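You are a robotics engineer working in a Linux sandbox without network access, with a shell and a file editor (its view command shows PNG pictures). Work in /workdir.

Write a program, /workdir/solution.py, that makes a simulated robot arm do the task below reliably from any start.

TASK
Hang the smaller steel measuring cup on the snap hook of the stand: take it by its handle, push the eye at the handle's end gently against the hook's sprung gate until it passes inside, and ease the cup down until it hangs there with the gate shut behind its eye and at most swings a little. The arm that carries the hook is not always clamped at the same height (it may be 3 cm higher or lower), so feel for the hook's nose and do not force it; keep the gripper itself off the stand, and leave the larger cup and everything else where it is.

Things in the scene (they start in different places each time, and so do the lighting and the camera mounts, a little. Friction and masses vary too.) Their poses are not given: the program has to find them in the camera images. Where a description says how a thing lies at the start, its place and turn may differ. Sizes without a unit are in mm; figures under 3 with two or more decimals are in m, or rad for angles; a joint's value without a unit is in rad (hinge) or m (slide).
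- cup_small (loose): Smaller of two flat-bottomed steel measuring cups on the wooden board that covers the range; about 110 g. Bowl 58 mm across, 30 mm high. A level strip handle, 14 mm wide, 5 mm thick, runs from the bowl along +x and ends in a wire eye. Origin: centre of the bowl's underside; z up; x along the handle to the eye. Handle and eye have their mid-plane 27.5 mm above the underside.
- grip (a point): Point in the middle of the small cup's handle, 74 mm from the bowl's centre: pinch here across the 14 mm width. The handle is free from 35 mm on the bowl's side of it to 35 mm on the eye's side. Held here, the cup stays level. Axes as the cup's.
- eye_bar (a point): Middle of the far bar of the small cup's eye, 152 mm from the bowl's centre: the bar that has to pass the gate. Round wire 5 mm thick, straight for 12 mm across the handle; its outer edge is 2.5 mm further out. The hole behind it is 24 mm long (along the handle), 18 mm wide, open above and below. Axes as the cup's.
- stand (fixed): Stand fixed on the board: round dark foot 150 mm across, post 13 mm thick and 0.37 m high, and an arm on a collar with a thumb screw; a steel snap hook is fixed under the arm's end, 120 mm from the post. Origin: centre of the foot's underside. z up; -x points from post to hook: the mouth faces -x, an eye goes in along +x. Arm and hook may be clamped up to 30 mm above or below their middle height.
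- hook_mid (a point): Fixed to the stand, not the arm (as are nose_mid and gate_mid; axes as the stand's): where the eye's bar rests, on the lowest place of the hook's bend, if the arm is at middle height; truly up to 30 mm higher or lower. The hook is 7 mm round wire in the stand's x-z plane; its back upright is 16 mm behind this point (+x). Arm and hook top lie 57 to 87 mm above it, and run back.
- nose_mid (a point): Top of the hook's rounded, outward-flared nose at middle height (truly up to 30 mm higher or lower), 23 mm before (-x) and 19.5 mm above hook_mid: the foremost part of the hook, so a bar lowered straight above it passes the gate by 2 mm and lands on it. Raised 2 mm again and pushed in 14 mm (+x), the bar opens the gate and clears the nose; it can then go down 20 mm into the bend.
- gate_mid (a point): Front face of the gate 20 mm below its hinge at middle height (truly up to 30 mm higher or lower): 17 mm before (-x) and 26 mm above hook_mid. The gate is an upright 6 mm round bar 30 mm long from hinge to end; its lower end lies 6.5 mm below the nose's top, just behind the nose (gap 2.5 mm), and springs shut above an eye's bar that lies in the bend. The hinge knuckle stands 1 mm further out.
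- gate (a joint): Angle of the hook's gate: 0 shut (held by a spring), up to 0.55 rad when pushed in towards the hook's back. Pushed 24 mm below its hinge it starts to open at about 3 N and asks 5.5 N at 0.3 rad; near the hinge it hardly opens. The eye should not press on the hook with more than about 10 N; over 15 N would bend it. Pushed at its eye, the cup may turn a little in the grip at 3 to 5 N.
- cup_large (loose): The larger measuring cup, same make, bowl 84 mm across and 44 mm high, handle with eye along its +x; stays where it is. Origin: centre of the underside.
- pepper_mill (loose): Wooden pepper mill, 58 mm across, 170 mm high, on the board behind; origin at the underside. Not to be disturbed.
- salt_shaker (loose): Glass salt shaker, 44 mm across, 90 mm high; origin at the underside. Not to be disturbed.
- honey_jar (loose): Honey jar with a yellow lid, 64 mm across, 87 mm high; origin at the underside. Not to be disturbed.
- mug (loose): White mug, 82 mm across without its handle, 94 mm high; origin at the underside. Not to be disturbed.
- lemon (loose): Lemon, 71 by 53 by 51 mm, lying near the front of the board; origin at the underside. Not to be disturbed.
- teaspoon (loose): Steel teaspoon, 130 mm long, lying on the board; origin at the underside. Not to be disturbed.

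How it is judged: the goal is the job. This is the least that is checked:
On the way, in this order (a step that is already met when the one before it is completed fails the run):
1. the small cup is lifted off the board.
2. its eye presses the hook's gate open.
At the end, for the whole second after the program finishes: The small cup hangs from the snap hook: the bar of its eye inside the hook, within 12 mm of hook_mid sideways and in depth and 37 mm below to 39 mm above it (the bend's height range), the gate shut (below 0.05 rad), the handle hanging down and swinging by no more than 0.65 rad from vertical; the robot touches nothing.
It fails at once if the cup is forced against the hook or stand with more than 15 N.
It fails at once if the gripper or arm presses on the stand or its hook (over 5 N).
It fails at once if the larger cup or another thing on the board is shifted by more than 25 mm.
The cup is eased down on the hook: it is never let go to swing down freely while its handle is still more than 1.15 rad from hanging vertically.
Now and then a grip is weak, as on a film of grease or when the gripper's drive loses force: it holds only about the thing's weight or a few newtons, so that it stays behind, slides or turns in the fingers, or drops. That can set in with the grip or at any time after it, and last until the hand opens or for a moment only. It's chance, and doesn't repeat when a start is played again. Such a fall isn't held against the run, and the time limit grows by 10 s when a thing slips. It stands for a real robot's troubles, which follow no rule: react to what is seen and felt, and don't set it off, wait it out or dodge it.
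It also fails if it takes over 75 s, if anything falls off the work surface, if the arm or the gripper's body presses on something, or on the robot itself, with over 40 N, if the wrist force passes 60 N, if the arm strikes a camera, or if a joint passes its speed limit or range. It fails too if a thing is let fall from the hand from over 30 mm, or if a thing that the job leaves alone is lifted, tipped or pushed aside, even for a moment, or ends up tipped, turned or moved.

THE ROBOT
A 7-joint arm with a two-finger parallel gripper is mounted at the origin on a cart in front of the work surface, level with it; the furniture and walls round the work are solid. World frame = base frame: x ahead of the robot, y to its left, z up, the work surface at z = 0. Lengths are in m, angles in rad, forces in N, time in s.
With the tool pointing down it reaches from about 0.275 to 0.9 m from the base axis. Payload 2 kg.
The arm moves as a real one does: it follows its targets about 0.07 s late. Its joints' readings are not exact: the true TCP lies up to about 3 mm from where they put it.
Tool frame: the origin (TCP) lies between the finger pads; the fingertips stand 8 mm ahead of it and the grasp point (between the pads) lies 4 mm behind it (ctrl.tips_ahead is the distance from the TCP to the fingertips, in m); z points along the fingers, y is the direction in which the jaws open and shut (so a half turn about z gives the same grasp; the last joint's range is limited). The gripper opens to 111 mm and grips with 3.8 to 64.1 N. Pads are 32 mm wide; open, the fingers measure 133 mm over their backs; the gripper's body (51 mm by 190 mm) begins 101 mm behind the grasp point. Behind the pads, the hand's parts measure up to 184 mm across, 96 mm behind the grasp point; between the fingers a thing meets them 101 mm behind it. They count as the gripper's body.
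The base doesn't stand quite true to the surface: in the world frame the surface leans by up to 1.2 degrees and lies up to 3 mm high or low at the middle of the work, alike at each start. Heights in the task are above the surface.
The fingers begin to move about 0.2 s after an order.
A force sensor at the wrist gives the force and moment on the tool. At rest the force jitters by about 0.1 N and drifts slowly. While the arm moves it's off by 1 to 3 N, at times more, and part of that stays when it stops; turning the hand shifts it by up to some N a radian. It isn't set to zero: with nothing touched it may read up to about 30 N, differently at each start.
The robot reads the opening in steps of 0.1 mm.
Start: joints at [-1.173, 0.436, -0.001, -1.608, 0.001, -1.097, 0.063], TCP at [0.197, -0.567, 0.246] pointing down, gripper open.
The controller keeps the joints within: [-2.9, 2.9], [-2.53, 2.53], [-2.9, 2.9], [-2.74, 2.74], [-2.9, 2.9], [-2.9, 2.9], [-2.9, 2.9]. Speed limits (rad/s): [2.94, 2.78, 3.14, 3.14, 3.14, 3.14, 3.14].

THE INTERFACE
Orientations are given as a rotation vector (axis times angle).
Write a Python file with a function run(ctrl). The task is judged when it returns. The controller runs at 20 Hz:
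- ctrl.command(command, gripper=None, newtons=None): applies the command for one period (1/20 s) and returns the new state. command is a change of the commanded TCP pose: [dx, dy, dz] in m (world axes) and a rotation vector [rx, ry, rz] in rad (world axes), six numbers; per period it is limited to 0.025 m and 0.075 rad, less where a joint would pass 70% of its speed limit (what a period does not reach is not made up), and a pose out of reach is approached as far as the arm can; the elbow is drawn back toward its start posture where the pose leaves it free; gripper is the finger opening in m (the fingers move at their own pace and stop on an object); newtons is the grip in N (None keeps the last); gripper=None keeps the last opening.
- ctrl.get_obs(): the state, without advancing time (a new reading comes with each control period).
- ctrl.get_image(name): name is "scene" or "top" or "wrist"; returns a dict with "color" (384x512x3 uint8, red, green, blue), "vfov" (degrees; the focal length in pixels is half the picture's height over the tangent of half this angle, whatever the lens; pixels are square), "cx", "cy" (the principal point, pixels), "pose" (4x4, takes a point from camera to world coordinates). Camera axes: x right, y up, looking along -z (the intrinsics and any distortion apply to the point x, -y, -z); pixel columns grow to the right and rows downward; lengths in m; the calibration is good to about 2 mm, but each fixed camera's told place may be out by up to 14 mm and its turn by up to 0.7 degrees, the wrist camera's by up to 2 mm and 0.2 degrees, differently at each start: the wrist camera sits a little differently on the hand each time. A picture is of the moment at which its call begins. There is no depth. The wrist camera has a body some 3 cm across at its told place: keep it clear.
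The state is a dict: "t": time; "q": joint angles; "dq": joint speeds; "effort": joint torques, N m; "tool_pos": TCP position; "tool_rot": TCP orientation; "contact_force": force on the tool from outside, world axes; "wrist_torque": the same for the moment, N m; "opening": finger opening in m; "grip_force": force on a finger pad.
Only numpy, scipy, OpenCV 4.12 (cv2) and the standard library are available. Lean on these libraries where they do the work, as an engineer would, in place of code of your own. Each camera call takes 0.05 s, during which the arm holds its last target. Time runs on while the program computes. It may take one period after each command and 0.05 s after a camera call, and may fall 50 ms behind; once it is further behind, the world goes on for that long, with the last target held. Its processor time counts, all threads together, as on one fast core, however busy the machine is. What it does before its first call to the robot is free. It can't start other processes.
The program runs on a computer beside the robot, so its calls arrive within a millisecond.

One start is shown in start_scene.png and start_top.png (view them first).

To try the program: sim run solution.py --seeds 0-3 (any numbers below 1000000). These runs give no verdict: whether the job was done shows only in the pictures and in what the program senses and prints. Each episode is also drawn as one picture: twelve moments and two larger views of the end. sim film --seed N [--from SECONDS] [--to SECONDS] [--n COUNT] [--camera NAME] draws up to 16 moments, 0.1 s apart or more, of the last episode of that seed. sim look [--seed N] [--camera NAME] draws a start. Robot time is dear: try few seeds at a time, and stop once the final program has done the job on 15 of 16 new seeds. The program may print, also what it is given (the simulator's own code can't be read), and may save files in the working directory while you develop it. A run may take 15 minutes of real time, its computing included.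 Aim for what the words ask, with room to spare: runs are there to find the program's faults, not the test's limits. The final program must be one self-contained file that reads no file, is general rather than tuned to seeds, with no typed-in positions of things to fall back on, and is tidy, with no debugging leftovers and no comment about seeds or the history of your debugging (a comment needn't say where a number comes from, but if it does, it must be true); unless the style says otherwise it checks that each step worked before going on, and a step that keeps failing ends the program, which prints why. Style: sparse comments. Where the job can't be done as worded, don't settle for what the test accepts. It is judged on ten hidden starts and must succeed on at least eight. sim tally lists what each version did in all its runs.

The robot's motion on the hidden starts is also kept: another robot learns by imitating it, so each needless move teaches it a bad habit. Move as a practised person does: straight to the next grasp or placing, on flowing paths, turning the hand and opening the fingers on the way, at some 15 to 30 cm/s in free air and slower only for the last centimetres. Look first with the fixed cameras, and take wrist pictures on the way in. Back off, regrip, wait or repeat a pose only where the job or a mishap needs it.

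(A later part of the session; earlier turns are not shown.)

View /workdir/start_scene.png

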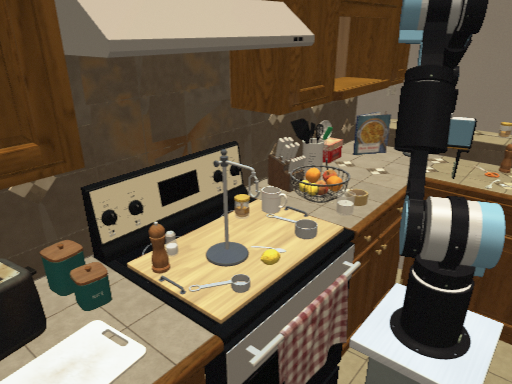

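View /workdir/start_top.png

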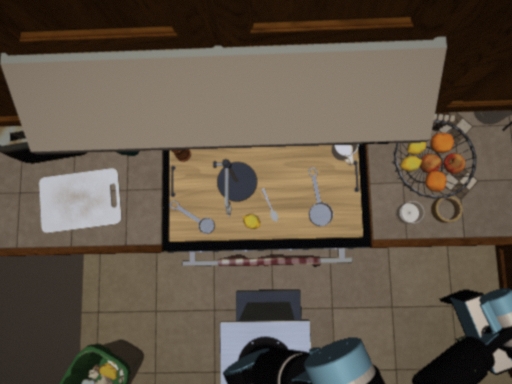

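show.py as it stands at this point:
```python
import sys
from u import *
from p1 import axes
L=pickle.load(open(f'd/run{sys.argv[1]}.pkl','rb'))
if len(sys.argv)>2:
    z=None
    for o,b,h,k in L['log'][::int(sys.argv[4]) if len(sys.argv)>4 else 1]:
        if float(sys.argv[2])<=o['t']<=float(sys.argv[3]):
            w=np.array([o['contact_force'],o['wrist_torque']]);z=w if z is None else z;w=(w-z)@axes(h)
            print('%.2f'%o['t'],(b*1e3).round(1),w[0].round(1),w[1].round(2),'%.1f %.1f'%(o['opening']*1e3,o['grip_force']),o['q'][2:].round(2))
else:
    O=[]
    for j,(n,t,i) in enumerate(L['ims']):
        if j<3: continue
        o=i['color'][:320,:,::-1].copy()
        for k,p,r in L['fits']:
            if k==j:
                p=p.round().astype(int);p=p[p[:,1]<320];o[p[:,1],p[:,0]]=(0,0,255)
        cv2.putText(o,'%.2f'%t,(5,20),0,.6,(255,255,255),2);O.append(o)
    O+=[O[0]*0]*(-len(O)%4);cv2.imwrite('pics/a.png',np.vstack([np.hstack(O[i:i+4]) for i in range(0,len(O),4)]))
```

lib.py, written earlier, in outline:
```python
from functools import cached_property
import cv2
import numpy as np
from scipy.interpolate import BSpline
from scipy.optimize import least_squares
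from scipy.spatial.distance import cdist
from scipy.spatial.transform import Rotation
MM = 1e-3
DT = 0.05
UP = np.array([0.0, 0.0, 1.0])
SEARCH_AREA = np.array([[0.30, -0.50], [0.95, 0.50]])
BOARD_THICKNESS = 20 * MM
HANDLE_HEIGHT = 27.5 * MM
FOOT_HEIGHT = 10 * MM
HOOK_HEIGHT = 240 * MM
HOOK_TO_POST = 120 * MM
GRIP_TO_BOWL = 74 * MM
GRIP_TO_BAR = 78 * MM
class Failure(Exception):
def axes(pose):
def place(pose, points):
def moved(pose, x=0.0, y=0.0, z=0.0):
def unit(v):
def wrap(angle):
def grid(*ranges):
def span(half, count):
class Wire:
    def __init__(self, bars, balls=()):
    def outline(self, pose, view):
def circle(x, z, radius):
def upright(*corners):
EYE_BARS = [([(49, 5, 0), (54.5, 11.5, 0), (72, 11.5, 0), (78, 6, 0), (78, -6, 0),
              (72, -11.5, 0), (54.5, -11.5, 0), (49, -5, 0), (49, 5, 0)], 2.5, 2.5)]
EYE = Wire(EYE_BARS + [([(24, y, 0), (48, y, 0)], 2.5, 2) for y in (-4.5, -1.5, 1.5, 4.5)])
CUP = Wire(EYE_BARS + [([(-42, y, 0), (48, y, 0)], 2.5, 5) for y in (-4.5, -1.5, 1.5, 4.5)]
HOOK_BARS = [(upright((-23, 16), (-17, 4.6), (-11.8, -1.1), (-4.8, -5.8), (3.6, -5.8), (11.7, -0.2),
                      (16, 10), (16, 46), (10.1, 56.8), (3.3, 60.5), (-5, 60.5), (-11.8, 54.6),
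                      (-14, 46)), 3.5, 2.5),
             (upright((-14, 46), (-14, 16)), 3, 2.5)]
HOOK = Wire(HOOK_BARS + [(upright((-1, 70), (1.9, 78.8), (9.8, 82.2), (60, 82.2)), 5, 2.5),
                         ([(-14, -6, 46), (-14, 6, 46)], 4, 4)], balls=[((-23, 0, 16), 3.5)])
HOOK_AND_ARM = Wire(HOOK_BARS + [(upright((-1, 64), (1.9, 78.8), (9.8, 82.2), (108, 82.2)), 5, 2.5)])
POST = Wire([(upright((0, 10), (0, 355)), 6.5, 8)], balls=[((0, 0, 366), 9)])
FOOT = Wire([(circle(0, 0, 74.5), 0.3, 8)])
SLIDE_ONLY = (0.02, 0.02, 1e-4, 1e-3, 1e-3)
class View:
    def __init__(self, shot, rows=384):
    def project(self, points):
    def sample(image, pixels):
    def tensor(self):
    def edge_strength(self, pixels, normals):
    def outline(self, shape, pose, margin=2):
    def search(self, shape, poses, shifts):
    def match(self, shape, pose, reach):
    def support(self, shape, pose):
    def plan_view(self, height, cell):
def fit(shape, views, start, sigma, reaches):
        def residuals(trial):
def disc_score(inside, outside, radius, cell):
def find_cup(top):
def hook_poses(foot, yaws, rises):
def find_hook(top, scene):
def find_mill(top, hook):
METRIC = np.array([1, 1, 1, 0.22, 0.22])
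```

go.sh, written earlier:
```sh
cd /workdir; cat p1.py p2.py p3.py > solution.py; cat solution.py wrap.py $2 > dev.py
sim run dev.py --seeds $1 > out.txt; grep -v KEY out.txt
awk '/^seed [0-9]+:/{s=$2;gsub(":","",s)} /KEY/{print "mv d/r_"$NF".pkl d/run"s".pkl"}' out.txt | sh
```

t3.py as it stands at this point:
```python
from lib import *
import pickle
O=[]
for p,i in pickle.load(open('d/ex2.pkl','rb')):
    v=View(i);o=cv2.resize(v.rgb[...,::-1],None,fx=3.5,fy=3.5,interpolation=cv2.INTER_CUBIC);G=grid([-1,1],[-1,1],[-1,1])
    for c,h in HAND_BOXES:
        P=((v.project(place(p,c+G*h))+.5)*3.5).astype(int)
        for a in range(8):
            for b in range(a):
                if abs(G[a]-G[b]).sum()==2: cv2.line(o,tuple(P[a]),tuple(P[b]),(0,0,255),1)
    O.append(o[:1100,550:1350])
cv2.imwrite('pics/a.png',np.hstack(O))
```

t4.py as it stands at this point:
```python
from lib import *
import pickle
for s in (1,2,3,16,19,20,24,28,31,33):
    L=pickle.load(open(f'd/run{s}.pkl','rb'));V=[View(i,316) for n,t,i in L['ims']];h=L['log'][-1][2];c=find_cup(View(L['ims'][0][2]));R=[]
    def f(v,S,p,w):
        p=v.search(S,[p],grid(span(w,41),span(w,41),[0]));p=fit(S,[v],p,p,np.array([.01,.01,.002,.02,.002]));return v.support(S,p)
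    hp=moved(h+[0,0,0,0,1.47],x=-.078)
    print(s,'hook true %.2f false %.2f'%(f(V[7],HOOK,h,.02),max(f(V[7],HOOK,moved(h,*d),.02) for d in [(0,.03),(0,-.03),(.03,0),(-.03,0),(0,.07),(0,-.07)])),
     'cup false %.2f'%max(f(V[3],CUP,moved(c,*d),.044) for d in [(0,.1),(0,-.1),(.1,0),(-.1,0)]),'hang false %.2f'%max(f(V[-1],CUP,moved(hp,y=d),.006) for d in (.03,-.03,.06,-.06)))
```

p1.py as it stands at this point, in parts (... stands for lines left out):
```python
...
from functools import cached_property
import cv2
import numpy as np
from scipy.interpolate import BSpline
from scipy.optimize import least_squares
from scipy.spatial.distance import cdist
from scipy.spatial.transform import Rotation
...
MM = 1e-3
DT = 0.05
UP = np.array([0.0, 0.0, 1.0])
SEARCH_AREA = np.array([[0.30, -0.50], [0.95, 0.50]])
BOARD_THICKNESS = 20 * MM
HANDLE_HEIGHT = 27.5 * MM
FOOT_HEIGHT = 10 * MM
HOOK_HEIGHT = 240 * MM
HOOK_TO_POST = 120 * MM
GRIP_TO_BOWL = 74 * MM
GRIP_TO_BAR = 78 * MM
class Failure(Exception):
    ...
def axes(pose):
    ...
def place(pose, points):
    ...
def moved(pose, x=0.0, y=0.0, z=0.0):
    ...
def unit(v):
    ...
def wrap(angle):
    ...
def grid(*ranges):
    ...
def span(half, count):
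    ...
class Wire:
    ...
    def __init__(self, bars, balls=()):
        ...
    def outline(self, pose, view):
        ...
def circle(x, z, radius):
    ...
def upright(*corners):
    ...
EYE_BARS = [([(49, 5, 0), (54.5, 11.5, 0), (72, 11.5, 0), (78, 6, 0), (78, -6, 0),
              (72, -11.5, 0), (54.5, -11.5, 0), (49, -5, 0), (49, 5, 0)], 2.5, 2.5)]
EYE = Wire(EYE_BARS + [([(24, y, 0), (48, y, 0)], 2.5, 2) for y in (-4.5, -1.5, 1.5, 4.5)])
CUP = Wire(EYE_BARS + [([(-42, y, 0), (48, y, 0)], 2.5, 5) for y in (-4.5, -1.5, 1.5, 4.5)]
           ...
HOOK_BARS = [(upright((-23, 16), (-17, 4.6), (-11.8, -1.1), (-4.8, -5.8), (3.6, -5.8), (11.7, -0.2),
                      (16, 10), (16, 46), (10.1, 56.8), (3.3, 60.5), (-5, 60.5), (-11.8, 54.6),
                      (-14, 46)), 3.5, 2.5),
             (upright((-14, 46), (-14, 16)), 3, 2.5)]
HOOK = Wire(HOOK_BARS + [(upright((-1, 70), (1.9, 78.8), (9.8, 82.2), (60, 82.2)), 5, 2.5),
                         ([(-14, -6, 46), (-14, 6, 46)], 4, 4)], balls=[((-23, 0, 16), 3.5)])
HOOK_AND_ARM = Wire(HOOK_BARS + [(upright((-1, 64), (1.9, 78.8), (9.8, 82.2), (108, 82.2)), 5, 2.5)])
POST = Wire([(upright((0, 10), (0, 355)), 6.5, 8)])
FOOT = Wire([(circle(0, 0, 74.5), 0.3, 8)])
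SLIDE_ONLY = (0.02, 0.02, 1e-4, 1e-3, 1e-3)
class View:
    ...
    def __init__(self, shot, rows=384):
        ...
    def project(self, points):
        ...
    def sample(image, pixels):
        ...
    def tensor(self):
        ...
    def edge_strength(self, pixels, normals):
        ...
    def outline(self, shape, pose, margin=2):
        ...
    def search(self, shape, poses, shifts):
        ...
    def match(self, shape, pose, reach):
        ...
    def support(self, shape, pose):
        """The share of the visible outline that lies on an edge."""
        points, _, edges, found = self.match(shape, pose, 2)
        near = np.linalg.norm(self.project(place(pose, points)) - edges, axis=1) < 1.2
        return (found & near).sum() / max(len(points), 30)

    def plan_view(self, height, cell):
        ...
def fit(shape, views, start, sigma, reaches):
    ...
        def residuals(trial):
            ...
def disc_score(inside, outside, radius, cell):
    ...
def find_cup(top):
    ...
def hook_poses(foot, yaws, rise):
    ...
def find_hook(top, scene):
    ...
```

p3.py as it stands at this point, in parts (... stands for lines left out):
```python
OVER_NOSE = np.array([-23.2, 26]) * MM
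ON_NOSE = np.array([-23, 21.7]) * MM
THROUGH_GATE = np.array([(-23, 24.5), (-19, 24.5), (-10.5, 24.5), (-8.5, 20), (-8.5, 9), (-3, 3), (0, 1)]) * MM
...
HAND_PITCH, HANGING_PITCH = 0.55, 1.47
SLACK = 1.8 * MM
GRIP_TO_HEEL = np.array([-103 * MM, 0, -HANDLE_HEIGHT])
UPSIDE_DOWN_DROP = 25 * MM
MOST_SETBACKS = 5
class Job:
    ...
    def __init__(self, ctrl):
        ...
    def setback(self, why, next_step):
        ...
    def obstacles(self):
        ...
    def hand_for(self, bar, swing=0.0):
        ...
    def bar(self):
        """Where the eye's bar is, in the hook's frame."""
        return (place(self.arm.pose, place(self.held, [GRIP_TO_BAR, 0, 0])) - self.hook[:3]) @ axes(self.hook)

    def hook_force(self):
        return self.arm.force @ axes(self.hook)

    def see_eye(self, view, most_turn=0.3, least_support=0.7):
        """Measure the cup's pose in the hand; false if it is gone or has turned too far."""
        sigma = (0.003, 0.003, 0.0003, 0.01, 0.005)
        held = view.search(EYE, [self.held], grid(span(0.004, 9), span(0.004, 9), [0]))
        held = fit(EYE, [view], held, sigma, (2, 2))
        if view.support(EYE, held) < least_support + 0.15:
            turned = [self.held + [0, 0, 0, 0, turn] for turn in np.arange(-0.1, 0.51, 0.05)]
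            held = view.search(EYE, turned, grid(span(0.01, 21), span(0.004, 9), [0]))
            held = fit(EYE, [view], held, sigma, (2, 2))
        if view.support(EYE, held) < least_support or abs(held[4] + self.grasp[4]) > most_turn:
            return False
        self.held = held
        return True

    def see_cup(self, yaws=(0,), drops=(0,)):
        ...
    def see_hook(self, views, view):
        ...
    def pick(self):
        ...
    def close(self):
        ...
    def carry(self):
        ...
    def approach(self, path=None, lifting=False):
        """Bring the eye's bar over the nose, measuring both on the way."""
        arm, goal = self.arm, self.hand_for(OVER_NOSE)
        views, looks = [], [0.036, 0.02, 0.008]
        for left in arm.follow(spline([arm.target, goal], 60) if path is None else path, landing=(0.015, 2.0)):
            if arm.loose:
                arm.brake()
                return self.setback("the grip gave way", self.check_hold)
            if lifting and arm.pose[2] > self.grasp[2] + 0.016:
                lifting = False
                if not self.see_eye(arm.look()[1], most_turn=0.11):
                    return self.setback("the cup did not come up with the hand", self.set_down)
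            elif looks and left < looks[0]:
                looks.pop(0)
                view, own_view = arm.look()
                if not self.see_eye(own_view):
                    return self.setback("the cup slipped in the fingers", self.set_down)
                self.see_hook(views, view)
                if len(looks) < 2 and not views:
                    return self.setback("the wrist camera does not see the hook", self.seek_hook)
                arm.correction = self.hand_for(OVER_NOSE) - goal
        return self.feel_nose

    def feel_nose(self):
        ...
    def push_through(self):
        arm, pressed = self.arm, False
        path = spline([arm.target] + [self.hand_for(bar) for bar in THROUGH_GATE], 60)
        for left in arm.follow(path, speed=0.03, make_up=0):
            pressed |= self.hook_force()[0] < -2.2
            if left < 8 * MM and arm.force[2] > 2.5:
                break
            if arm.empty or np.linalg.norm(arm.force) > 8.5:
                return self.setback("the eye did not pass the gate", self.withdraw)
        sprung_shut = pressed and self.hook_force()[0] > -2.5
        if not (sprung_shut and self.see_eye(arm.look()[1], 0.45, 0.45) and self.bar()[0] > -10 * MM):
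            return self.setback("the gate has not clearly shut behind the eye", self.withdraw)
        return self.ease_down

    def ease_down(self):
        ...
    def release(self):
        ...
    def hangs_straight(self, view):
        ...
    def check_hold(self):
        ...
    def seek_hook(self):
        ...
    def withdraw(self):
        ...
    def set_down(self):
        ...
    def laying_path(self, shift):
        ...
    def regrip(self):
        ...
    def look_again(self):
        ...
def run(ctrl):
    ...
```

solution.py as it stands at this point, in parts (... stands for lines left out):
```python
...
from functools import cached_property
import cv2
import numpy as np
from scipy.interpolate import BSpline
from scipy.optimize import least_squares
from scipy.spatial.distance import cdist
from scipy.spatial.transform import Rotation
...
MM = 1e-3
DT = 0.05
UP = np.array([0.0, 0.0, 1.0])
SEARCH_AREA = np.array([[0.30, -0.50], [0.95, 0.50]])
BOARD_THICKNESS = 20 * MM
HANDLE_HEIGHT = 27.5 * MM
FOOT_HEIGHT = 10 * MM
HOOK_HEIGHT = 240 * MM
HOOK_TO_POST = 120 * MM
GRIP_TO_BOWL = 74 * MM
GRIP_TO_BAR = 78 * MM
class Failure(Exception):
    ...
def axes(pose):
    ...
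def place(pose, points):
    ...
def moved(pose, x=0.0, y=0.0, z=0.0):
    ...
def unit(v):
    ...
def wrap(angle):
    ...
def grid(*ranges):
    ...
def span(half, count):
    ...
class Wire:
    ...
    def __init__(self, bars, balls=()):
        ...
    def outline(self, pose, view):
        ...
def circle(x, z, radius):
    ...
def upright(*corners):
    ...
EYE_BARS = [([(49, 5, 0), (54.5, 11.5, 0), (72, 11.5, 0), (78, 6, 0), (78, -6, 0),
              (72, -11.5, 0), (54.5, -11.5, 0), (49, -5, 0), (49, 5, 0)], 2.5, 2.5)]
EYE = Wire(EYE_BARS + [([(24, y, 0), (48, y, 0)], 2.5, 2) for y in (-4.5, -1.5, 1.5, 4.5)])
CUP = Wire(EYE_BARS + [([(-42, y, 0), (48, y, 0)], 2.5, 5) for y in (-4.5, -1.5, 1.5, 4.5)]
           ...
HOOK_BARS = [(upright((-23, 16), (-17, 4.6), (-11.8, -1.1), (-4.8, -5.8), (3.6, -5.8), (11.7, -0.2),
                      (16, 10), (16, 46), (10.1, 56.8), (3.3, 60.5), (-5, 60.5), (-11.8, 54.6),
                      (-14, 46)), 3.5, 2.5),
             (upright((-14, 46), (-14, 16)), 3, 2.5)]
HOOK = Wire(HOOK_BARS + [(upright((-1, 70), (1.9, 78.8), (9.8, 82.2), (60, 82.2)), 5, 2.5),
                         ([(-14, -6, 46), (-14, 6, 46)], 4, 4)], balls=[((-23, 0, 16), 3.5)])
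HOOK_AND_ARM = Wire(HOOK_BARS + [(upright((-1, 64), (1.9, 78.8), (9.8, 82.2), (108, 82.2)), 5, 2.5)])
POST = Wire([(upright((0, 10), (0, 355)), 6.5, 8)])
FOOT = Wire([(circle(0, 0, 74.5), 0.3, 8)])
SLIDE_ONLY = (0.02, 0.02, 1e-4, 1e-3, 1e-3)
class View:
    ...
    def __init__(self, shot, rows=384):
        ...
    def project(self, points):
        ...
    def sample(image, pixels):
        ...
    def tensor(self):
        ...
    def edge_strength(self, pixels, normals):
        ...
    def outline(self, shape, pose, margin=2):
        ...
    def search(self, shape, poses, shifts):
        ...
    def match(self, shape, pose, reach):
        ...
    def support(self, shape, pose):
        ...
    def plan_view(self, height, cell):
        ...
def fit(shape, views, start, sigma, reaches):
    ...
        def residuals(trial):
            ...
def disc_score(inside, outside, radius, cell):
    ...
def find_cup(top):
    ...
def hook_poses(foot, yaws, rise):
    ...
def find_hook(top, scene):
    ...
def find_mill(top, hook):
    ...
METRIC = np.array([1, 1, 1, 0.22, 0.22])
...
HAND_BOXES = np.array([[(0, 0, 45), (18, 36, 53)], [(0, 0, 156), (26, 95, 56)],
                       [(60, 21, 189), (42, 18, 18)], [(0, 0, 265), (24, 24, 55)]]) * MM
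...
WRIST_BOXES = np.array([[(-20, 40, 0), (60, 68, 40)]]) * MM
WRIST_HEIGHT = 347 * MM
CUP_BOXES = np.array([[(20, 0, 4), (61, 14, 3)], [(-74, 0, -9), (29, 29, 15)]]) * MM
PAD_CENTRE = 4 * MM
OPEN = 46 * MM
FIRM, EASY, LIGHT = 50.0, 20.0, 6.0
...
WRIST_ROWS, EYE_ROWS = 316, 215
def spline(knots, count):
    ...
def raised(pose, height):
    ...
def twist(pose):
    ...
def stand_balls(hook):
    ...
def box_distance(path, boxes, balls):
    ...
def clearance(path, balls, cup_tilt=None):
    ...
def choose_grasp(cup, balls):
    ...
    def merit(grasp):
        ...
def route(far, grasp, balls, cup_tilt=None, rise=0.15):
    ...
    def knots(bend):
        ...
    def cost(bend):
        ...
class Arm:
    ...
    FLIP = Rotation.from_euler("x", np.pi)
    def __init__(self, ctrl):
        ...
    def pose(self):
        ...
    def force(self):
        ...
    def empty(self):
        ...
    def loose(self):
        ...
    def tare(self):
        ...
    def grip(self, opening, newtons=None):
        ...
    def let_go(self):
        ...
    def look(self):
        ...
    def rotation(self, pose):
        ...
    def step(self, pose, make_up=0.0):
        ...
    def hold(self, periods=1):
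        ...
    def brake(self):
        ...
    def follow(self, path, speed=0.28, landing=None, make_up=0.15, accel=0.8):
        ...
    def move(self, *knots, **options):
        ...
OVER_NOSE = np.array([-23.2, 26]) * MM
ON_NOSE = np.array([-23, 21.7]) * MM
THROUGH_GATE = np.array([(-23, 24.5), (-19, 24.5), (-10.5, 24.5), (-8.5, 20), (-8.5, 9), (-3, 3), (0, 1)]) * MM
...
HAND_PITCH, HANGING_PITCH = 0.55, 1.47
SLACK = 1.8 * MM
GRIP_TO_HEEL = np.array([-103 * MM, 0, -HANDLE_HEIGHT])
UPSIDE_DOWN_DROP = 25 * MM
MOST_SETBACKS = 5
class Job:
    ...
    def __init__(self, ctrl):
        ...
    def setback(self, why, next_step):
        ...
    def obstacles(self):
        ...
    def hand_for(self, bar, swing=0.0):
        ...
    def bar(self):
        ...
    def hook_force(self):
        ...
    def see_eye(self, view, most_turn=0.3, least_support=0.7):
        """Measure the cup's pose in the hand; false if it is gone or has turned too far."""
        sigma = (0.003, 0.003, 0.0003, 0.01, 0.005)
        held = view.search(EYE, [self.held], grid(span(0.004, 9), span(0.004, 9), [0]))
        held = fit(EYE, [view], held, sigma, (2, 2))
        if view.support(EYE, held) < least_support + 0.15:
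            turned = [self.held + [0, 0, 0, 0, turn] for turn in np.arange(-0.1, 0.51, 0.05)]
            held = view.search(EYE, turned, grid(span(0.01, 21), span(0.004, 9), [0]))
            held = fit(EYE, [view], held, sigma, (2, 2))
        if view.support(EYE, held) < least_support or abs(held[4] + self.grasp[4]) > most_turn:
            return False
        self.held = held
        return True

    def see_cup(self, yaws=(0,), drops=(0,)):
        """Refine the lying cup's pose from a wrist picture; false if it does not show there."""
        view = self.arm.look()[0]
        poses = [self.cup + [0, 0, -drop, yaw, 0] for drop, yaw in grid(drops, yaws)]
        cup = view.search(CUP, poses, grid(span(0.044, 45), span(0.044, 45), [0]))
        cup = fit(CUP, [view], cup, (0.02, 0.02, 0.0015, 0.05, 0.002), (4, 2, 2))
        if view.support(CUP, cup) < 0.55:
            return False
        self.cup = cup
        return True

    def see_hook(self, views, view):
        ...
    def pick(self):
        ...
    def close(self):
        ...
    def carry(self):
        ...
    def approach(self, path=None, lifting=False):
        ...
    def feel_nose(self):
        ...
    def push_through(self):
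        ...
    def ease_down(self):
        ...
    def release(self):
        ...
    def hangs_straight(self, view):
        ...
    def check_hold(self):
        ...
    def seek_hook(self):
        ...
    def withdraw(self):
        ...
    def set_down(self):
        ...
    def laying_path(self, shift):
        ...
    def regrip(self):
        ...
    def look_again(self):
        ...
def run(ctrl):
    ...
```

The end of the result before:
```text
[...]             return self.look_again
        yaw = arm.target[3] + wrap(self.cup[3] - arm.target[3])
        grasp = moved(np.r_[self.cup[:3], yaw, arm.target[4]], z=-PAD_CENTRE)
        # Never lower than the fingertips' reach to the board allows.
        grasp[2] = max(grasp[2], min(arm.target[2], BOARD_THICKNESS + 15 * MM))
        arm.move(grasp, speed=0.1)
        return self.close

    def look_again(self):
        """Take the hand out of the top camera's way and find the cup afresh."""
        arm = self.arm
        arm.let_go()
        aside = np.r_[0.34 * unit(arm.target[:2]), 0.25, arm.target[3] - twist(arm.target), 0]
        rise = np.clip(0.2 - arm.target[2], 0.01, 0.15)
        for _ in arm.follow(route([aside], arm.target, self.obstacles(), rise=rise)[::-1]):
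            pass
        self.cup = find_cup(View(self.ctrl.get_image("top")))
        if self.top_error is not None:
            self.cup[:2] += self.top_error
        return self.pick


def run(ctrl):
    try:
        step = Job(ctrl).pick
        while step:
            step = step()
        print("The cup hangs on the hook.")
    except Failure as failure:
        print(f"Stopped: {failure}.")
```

```bash
cd /workdir; python3 - <<'E'
s=open('p3.py').read()
a=s.index("        if view.support(EYE, held) < least_support + 0.15");b=s.index("            return False\n        self.held")
s=s[:a]+'''        support = view.support(EYE, held)
        if support < least_support + 0.15:
            turns = [self.held + [0, 0, 0, 0, turn] for turn in np.arange(-0.1, 0.51, 0.05)]
            slipped = view.search(EYE, turns, grid(span(0.01, 21), span(0.004, 9), [0]))
            slipped = fit(EYE, [view], slipped, sigma, (2, 2))
            rival = view.support(EYE, slipped)
            if support < least_support or rival > support + 0.12:
                held, support = slipped, rival
        if support < least_support or abs(held[4] + self.grasp[4]) > most_turn:
'''+s[b:]
open('p3.py','w').write(s)
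E
cat p1.py p2.py p3.py > solution.py; sim run solution.py --seeds 300-307 | grep -v picture
cat > ends.py <<'E'
import glob,cv2,sys,os,numpy as np
O=[cv2.imread(max(glob.glob(f'pics/film_*_{s}.png'),key=os.path.getmtime))[675:1075,100:500] for s in range(int(sys.argv[1]),int(sys.argv[1])+8)]
cv2.imwrite('pics/a.png',np.vstack([np.hstack(O[:4]),np.hstack(O[4:])]))
E
python3 ends.py 300
```

View /workdir/pics/a.png

```text
seed 300: ran (16.37 s, 0.12 s of it while the program computed)
  peaks (forces smoothed over 0.04 s; joint_speed as a share of its limit): {'wrist_N': 5.71, 'joint_speed': 0.64}
  printed:
    The cup hangs on the hook.
seed 301: ran (16.35 s, 0.15 s of it while the program computed)
  peaks (forces smoothed over 0.04 s; joint_speed as a share of its limit): {'wrist_N': 5.62, 'joint_speed': 0.2}
  printed:
    The cup hangs on the hook.
seed 302: ran (26.05 s, 0.2 s of it while the program computed)
  peaks (forces smoothed over 0.04 s; joint_speed as a share of its limit): {'wrist_N': 3.17, 'joint_speed': 0.36}
  printed:
    4.7 s: the cup did not come up with the hand
    6.9 s: the cup did not come up with the hand
    9.1 s: the cup did not come up with the hand
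    14.3 s: the cup slipped in the fingers
    22.5 s: the cup did not come up with the hand
    Stopped: the grip gave way, after 5 earlier setbacks.
seed 303: ran (15.82 s, 0.12 s of it while the program computed)
  peaks (forces smoothed over 0.04 s; joint_speed as a share of its limit): {'wrist_N': 5.67, 'joint_speed': 0.2}
  printed:
    The cup hangs on the hook.
seed 304: ran (14.32 s, 0.12 s of it while the program computed)
  peaks (forces smoothed over 0.04 s; joint_speed as a share of its limit): {'wrist_N': 5.55, 'joint_speed': 0.19}
  printed:
    The cup hangs on the hook.
seed 305: ran (17.77 s, 0.12 s of it while the program computed)
  peaks (forces smoothed over 0.04 s; joint_speed as a share of its limit): {'wrist_N': 5.66, 'joint_speed': 0.27}
  printed:
    The cup hangs on the hook.
seed 306: ran (18.11 s, 0.16 s of it while the program computed)
  peaks (forces smoothed over 0.04 s; joint_speed as a share of its limit): {'wrist_N': 5.58, 'joint_speed': 0.21}
  printed:
    The cup hangs on the hook.
seed 307: ran (16.53 s, 0.13 s of it while the program computed)
  peaks (forces smoothed over 0.04 s; joint_speed as a share of its limit): {'wrist_N': 5.43, 'joint_speed': 0.28}
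  printed:
    The cup hangs on the hook.
8 run
```

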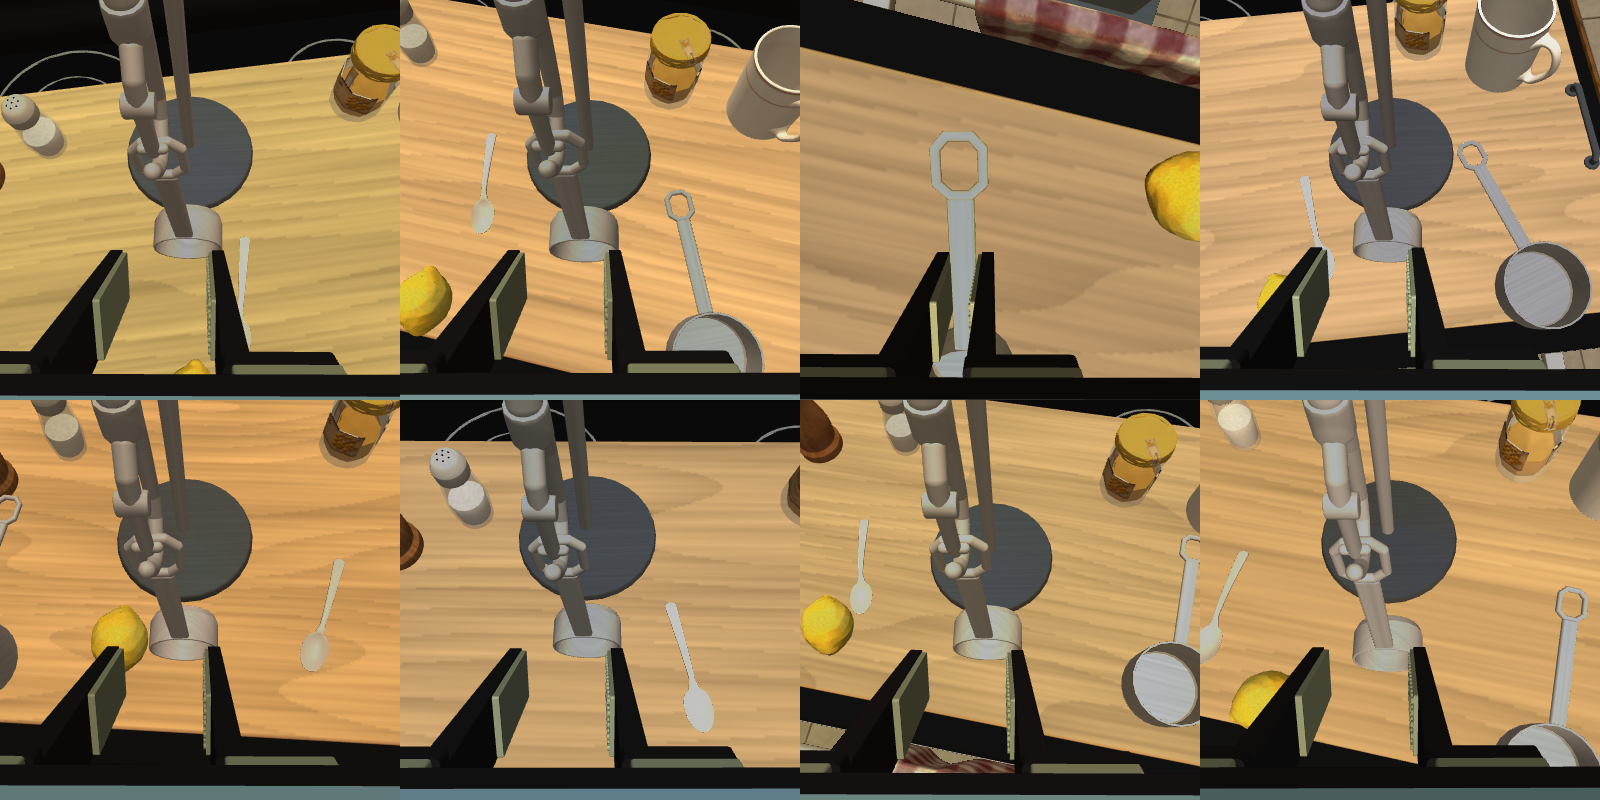

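```bash
cd /workdir; bash go.sh 302 | cut -c1-200; python3 show.py 302; python3 - <<'E'
import cv2
a=cv2.imread('/workdir/pics/a.png');cv2.imwrite('/workdir/pics/a.png',cv2.resize(a[:640,1024:],None,fx=1.8,fy=1.8,interpolation=cv2.INTER_CUBIC))
E
```

View /workdir/pics/a.png

```text
seed 302: ran (20.63 s, 0.13 s of it while the program computed)
  peaks (forces smoothed over 0.04 s; joint_speed as a share of its limit): {'wrist_N': 2.84, 'joint_speed': 0.36}
  printed:
    pick         3.98 F3.8 dh [-10.7  12.4   0. ] held None [0.7, 0.93, 0.82]
    4.7 s: the cup did not come up with the hand
    carry        4.68 F3.3 dh [0. 0. 0.] held [-0.2  0.   4.6  0.  -0. ] [0.62, 0.62]
    set_down     5.58 F4.1 dh [0. 0. 0.] held [-0.2  0.   4.6  0.  -0. ] []
    regrip       6.18 F2.6 dh [0. 0. 0.] held [-0.2  0.   4.6  0.  -0. ] [0.77]
    6.9 s: the cup did not come up with the hand
    carry        6.88 F4.9 dh [0. 0. 0.] held [ 0.8 -0.   3.   0.  -0. ] [0.63, 0.63]
    set_down     7.78 F4.0 dh [0. 0. 0.] held [ 0.8 -0.   3.   0.  -0. ] []
    regrip       8.33 F3.1 dh [0. 0. 0.] held [ 0.8 -0.   3.   0.  -0. ] [0.77]
    9.0 s: the cup did not come up with the hand
    carry        9.03 F5.0 dh [0. 0. 0.] held [ 1.3 -0.   2.6  0.  -0. ] [0.67, 0.67]
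    set_down     9.93 F3.4 dh [0. 0. 0.] held [ 1.3 -0.   2.6  0.  -0. ] []
    regrip       10.48 F3.3 dh [0. 0. 0.] held [ 1.3 -0.   2.6  0.  -0. ] [0.77]
    11.2 s: the cup did not come up with the hand
    carry        11.18 F4.4 dh [0. 0. 0.] held [ 1.3 -0.   2.4  0.  -0. ] [0.66, 0.66]
    set_down     12.08 F2.9 dh [0. 0. 0.] held [ 1.3 -0.   2.4  0.  -0. ] []
    regrip       12.63 F2.4 dh [0. 0. 0.] held [ 1.3 -0.   2.4  0.  -0. ] [0.75]
    13.3 s: the cup did not come up with the hand
    carry        13.33 F4.0 dh [0. 0. 0.] held [ 1.4 -0.   2.3  0.  -0. ] [0.66, 0.66]
    set_down     14.23 F3.6 dh [0. 0. 0.] held [ 1.4 -0.   2.3  0.  -0. ] []
    regrip       14.78 F3.3 dh [0. 0. 0.] held [ 1.4 -0.   2.3  0.  -0. ] [0.78]
    Stopped: the cup slipped in the fingers, after 5 earlier setbacks.
    slow [(0.33, 0.13)]
seed 302 drawn, picture: /workdir/pics/film_90_302.png
1 run
```

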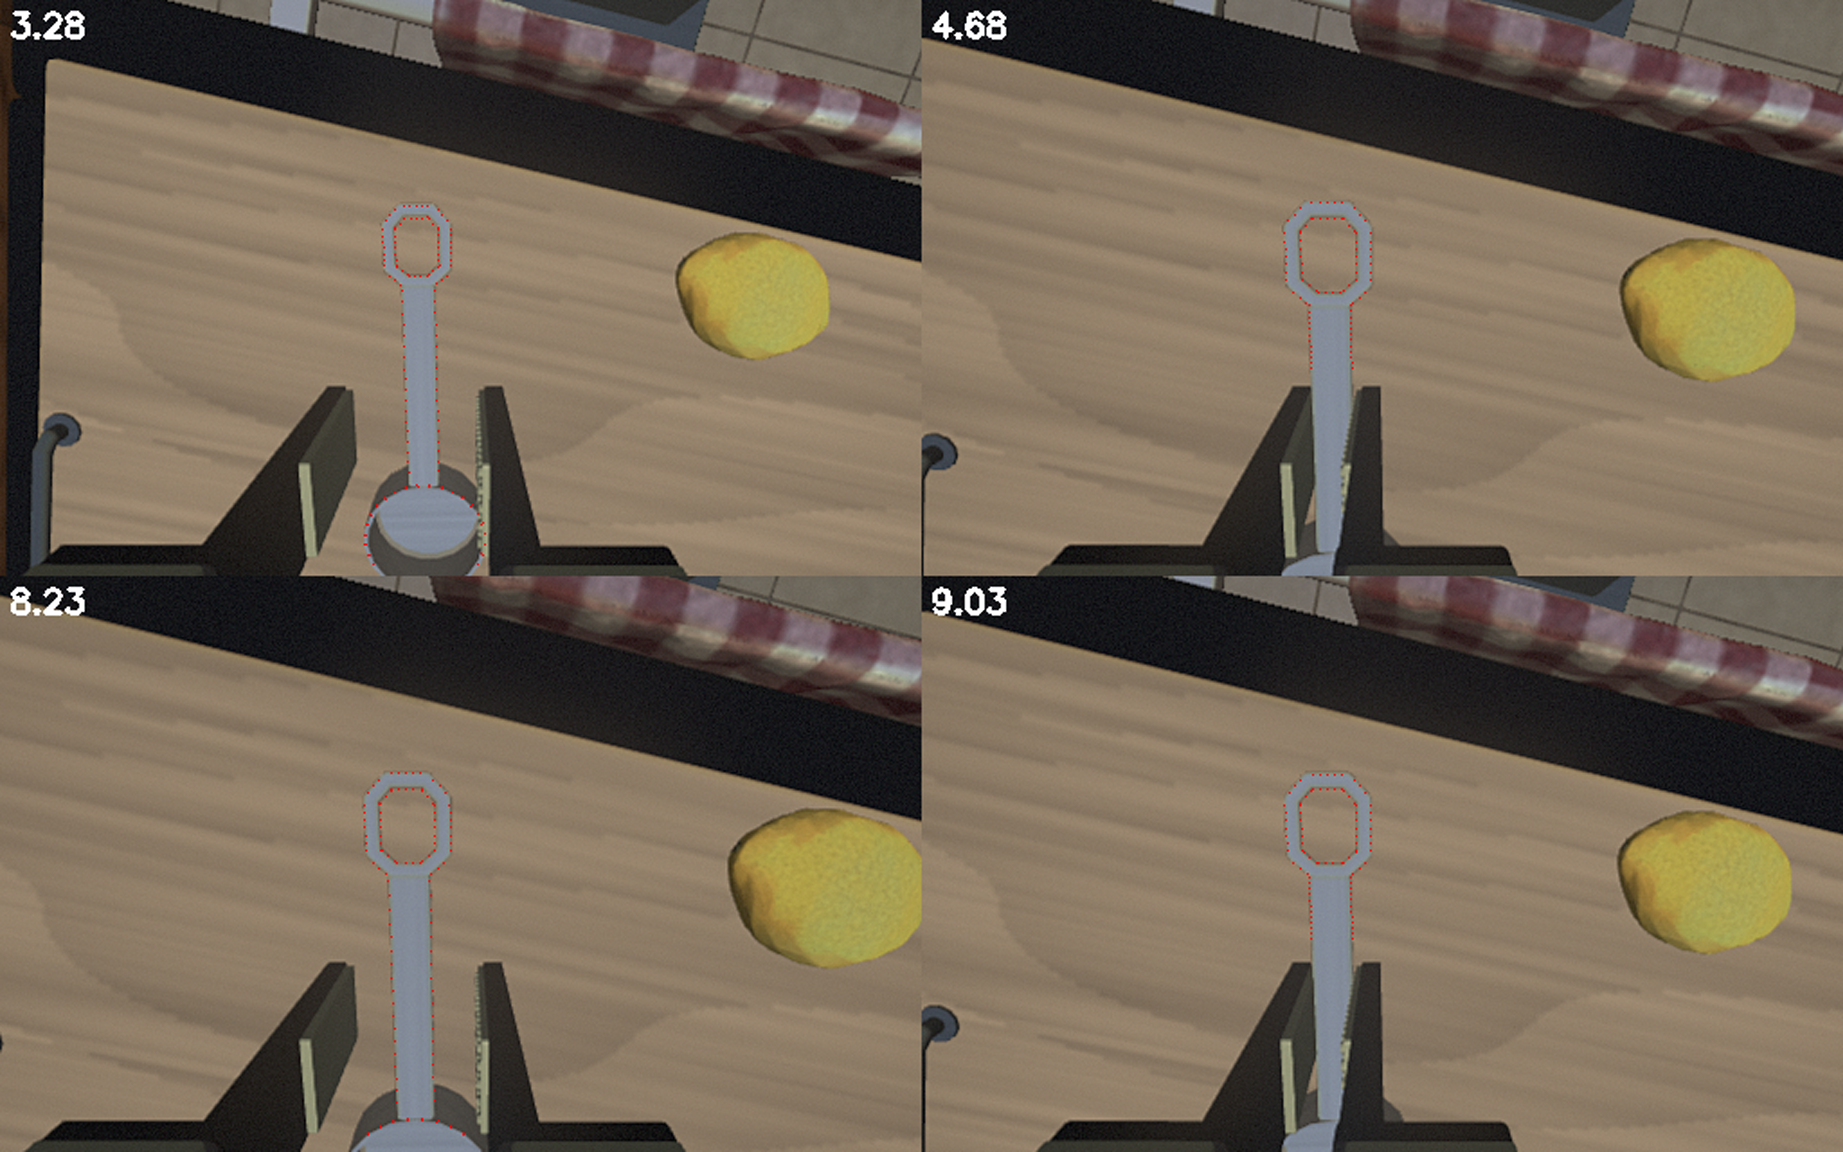

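```bash
cd /workdir; cat p1.py p2.py > lib.py; cat > t8.py <<'E'
from lib import *
import pickle
np.set_printoptions(precision=2,suppress=True,linewidth=200)
def sup(v,p):
    P,n,e,f=v.match(EYE,p,2);d=((e-v.project(place(p,P)))*n).sum(1);return np.array([(f&(abs(d)<t)).mean() for t in (1.2,1.6,2.0)]),np.median(d[f])
for s in [302,1,3,16,12,100,102,107,200,204,206,207]:
    L=pickle.load(open(f'd/run{s}.pkl','rb'));o=L['log'][0][0];o=pickle.load(open('d/start0.pkl','rb'));T=np.eye(4);T[:3,:3]=(Rotation.from_rotvec(o[0]['tool_rot'])*Arm.FLIP).as_matrix();T[:3,3]=o[0]['tool_pos'];M=np.linalg.inv(T)@o[1]['wrist']['pose']
    for k in (6,8):
        v=View({**L['ims'][k][2],'pose':M},215)
        def f(a):
            h=v.search(EYE,[np.array([0,0,.004,0,a])],grid(span(.004,9),span(.004,9),[0]));return sup(v,fit(EYE,[v],h,(.003,.003,.0003,.01,.005),(2,2)))
        print(s,f(0)[0],'bias %.2f'%f(0)[1],'| off by .1',f(.1)[0],'.2',f(.2)[0],'.3',f(.3)[0],'.6',f(.6)[0])
E
python3 t8.py
```

```text
302 [0.61 0.68 0.89] bias -0.37 | off by .1 [0.69 0.81 0.86] .2 [0.57 0.71 0.77] .3 [0.43 0.62 0.72] .6 [0.17 0.21 0.24]
302 [0.7  0.83 0.9 ] bias -0.68 | off by .1 [0.61 0.72 0.87] .2 [0.56 0.64 0.73] .3 [0.38 0.46 0.51] .6 [0.16 0.19 0.19]
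1 [1. 1. 1.] bias 0.08 | off by .1 [0.98 1.   1.  ] .2 [0.72 0.74 0.83] .3 [0.66 0.69 0.73] .6 [0.2  0.23 0.25]
1 [1. 1. 1.] bias 0.02 | off by .1 [0.98 1.   1.  ] .2 [0.72 0.76 0.86] .3 [0.62 0.68 0.72] .6 [0.2  0.21 0.26]
3 [1. 1. 1.] bias -0.03 | off by .1 [0.88 0.93 1.  ] .2 [0.68 0.73 0.8 ] .3 [0.63 0.71 0.77] .6 [0.22 0.26 0.28]
3 [0.97 0.98 0.98] bias -0.22 | off by .1 [0.74 0.88 0.97] .2 [0.56 0.73 0.82] .3 [0.56 0.71 0.76] .6 [0.31 0.37 0.41]
16 [0.91 0.97 1.  ] bias -0.01 | off by .1 [1. 1. 1.] .2 [0.84 0.99 1.  ] .3 [0.64 0.84 0.88] .6 [0.21 0.25 0.27]
16 [0.81 0.87 0.98] bias 0.06 | off by .1 [0.98 1.   1.  ] .2 [0.92 1.   1.  ] .3 [0.66 0.83 0.88] .6 [0.25 0.31 0.35]
12 [0.99 1.   1.  ] bias -0.01 | off by .1 [1. 1. 1.] .2 [0.8  0.87 0.99] .3 [0.67 0.74 0.79] .6 [0.19 0.22 0.31]
12 [1. 1. 1.] bias 0.00 | off by .1 [0.99 1.   1.  ] .2 [0.79 0.84 0.91] .3 [0.63 0.79 0.82] .6 [0.28 0.29 0.39]
100 [0.96 1.   1.  ] bias -0.08 | off by .1 [0.99 1.   1.  ] .2 [0.77 0.81 0.89] .3 [0.69 0.83 0.87] .6 [0.38 0.4  0.4 ]
100 [0.87 0.91 0.94] bias -0.19 | off by .1 [0.91 0.96 0.96] .2 [0.67 0.81 0.83] .3 [0.66 0.72 0.79] .6 [0.37 0.42 0.44]
102 [1. 1. 1.] bias 0.01 | off by .1 [0.79 0.91 0.97] .2 [0.66 0.7  0.72] .3 [0.56 0.61 0.69] .6 [0.18 0.21 0.27]
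102 [0.89 0.96 0.98] bias -0.25 | off by .1 [0.7  0.83 1.  ] .2 [0.63 0.66 0.72] .3 [0.39 0.53 0.7 ] .6 [0.3  0.41 0.52]
107 [1. 1. 1.] bias -0.32 | off by .1 [0.71 0.83 0.99] .2 [0.58 0.63 0.67] .3 [0.44 0.57 0.66] .6 [0.19 0.19 0.23]
107 [0.98 0.99 0.99] bias -0.28 | off by .1 [0.76 0.82 0.91] .2 [0.64 0.72 0.79] .3 [0.51 0.67 0.73] .6 [0.17 0.2  0.21]
200 [0.97 1.   1.  ] bias -0.02 | off by .1 [0.92 1.   1.  ] .2 [0.72 0.86 1.  ] .3 [0.6  0.63 0.78] .6 [0.22 0.25 0.31]
200 [0.81 0.92 1.  ] bias -0.02 | off by .1 [0.94 0.99 1.  ] .2 [0.68 0.83 0.96] .3 [0.58 0.63 0.74] .6 [0.24 0.28 0.33]
204 [1. 1. 1.] bias -0.10 | off by .1 [0.81 0.94 1.  ] .2 [0.64 0.7  0.73] .3 [0.56 0.67 0.71] .6 [0.17 0.19 0.25]
204 [0.99 0.99 1.  ] bias -0.10 | off by .1 [0.78 0.88 1.  ] .2 [0.61 0.72 0.76] .3 [0.59 0.63 0.71] .6 [0.29 0.29 0.33]
206 [0.89 0.94 0.98] bias -0.38 | off by .1 [0.67 0.82 0.91] .2 [0.49 0.6  0.73] .3 [0.39 0.56 0.59] .6 [0.22 0.23 0.24]
206 [0.93 0.98 0.99] bias -0.37 | off by .1 [0.72 0.8  0.92] .2 [0.54 0.69 0.76] .3 [0.43 0.58 0.66] .6 [0.17 0.19 0.23]
207 [0.94 0.97 0.99] bias -0.00 | off by .1 [0.96 0.97 0.98] .2 [0.72 0.84 0.93] .3 [0.63 0.69 0.72] .6 [0.24 0.34 0.4 ]
207 [0.93 0.97 0.99] bias -0.23 | off by .1 [0.87 0.96 1.  ] .2 [0.66 0.77 0.91] .3 [0.54 0.64 0.73] .6 [0.24 0.28 0.31]
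```

```bash
cd /workdir; sed -i 's/axis=1) < 1.2/axis=1) < 1.35/' p1.py; sed -i 's/least_support=0.7/least_support=0.5/; s/least_support + 0.15/least_support + 0.35/; s/\[1\], 0.45, 0.45)/[1], 0.45, 0.36)/; s/most_turn=0.11/most_turn=0.15/; s/self.grasp\[2\] + 0.016/self.grasp[2] + 0.022/; s/(0.003, 0.003, 0.0003, 0.01, 0.005)/(0.003, 0.003, 0.0003, 0.01, 0.008)/' p3.py; bash go.sh 302,16 | grep -vE "picture|slow|printed" | cut -c1-190
```

```text
seed 302: ran (16.38 s, 0.13 s of it while the program computed)
  peaks (forces smoothed over 0.04 s; joint_speed as a share of its limit): {'wrist_N': 5.5, 'joint_speed': 0.36}
    pick         3.98 F3.8 dh [-10.7  12.4   0. ] held None [0.71, 0.96, 0.84]
    carry        8.88 F4.9 dh [ 0.3 -3.9 -0.3] held [-0.1 -0.8  4.4  0.3 -6.7] [0.64, 0.64, 0.66, 0.66, 0.9, 0.64, 0.64, 0.88, 0.62, 0.62, 0.84]
    feel_nose    10.08 F3.6 dh [ 0.   0.  -8.1] held [-0.1 -0.8  4.4  0.3 -6.7] []
    push_through 11.48 F5.6 dh [0. 0. 0.] held [-0.2 -0.8  4.4 -1.2 -8.9] [0.67, 0.66]
    ease_down    14.18 F3.6 dh [0. 0. 0.] held [-0.2 -0.8  4.4 -1.2 -8.9] []
    hang pitch 1.41
    release      15.03 F5.7 dh [0. 0. 0.] held [-0.2 -0.8  4.4 -1.2 -8.9] [0.81]
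    The cup hangs on the hook.
seed 16: ran (16.64 s, 0.14 s of it while the program computed)
  peaks (forces smoothed over 0.04 s; joint_speed as a share of its limit): {'wrist_N': 5.67, 'joint_speed': 0.38}
    pick         4.14 F5.2 dh [14.9 14.4  0. ] held None [0.76, 0.98, 0.95]
    carry        9.39 F7.4 dh [-0.7 -2.3  4.7] held [ 0.3 -0.3  4.4 -3.2  2.4] [1.0, 1.0, 0.93, 1.0, 0.87, 1.0, 0.92]
    feel_nose    10.34 F2.6 dh [ 0.   0.  -5.2] held [ 0.3 -0.3  4.4 -3.2  2.4] []
    push_through 11.74 F5.6 dh [0. 0. 0.] held [ 0.3 -0.3  4.4 -5.   1.8] [0.78]
    ease_down    14.44 F3.6 dh [0. 0. 0.] held [ 0.3 -0.3  4.4 -5.   1.8] []
    hang pitch 1.45
    release      15.29 F4.6 dh [0. 0. 0.] held [ 0.3 -0.3  4.4 -5.   1.8] [0.73]
    The cup hangs on the hook.
2 run
```

```bash
cd /workdir; sim run solution.py --seeds 400-407 | grep -vE "picture|printed"; python3 ends.py 400
```

View /workdir/pics/a.png

```text
seed 400: ran (15.89 s, 0.14 s of it while the program computed)
  peaks (forces smoothed over 0.04 s; joint_speed as a share of its limit): {'wrist_N': 5.63, 'joint_speed': 0.18}
    The cup hangs on the hook.
seed 401: ran (17.83 s, 0.13 s of it while the program computed)
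  peaks (forces smoothed over 0.04 s; joint_speed as a share of its limit): {'wrist_N': 6.0, 'joint_speed': 0.18}
    The cup hangs on the hook.
seed 402: ran (1.4 s)
  peaks (forces smoothed over 0.04 s; joint_speed as a share of its limit): {'wrist_N': 0.03, 'joint_speed': 0.0}
    Stopped: the stand is not in sight.
seed 403: ran (15.75 s, 0.15 s of it while the program computed)
  peaks (forces smoothed over 0.04 s; joint_speed as a share of its limit): {'wrist_N': 5.46, 'joint_speed': 0.3}
    The cup hangs on the hook.
seed 404: ran (14.24 s, 0.14 s of it while the program computed)
  peaks (forces smoothed over 0.04 s; joint_speed as a share of its limit): {'wrist_N': 5.52, 'joint_speed': 0.19}
    The cup hangs on the hook.
seed 405: ran (16.19 s, 0.14 s of it while the program computed)
  peaks (forces smoothed over 0.04 s; joint_speed as a share of its limit): {'wrist_N': 5.61, 'joint_speed': 0.42}
    The cup hangs on the hook.
seed 406: ran (16.63 s, 0.13 s of it while the program computed)
  peaks (forces smoothed over 0.04 s; joint_speed as a share of its limit): {'wrist_N': 5.64, 'joint_speed': 0.21}
    The cup hangs on the hook.
seed 407: ran (15.22 s, 0.12 s of it while the program computed)
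  peaks (forces smoothed over 0.04 s; joint_speed as a share of its limit): {'wrist_N': 5.31, 'joint_speed': 0.33}
    The cup hangs on the hook.
8 run
Traceback (most recent call last):
  File "/workdir/ends.py", line 2, in <module>
    O=[cv2.imread(max(glob.glob(f'pics/film_*_{s}.png'),key=os.path.getmtime))[675:1075,100:500] for s in range(int(sys.argv[1]),int(sys.argv[1])+8)]
                  ~~~^^^^^^^^^^^^^^^^^^^^^^^^^^^^^^^^^^^^^^^^^^^^^^^^^^^^^^^^
ValueError: max() iterable argument is empty
```

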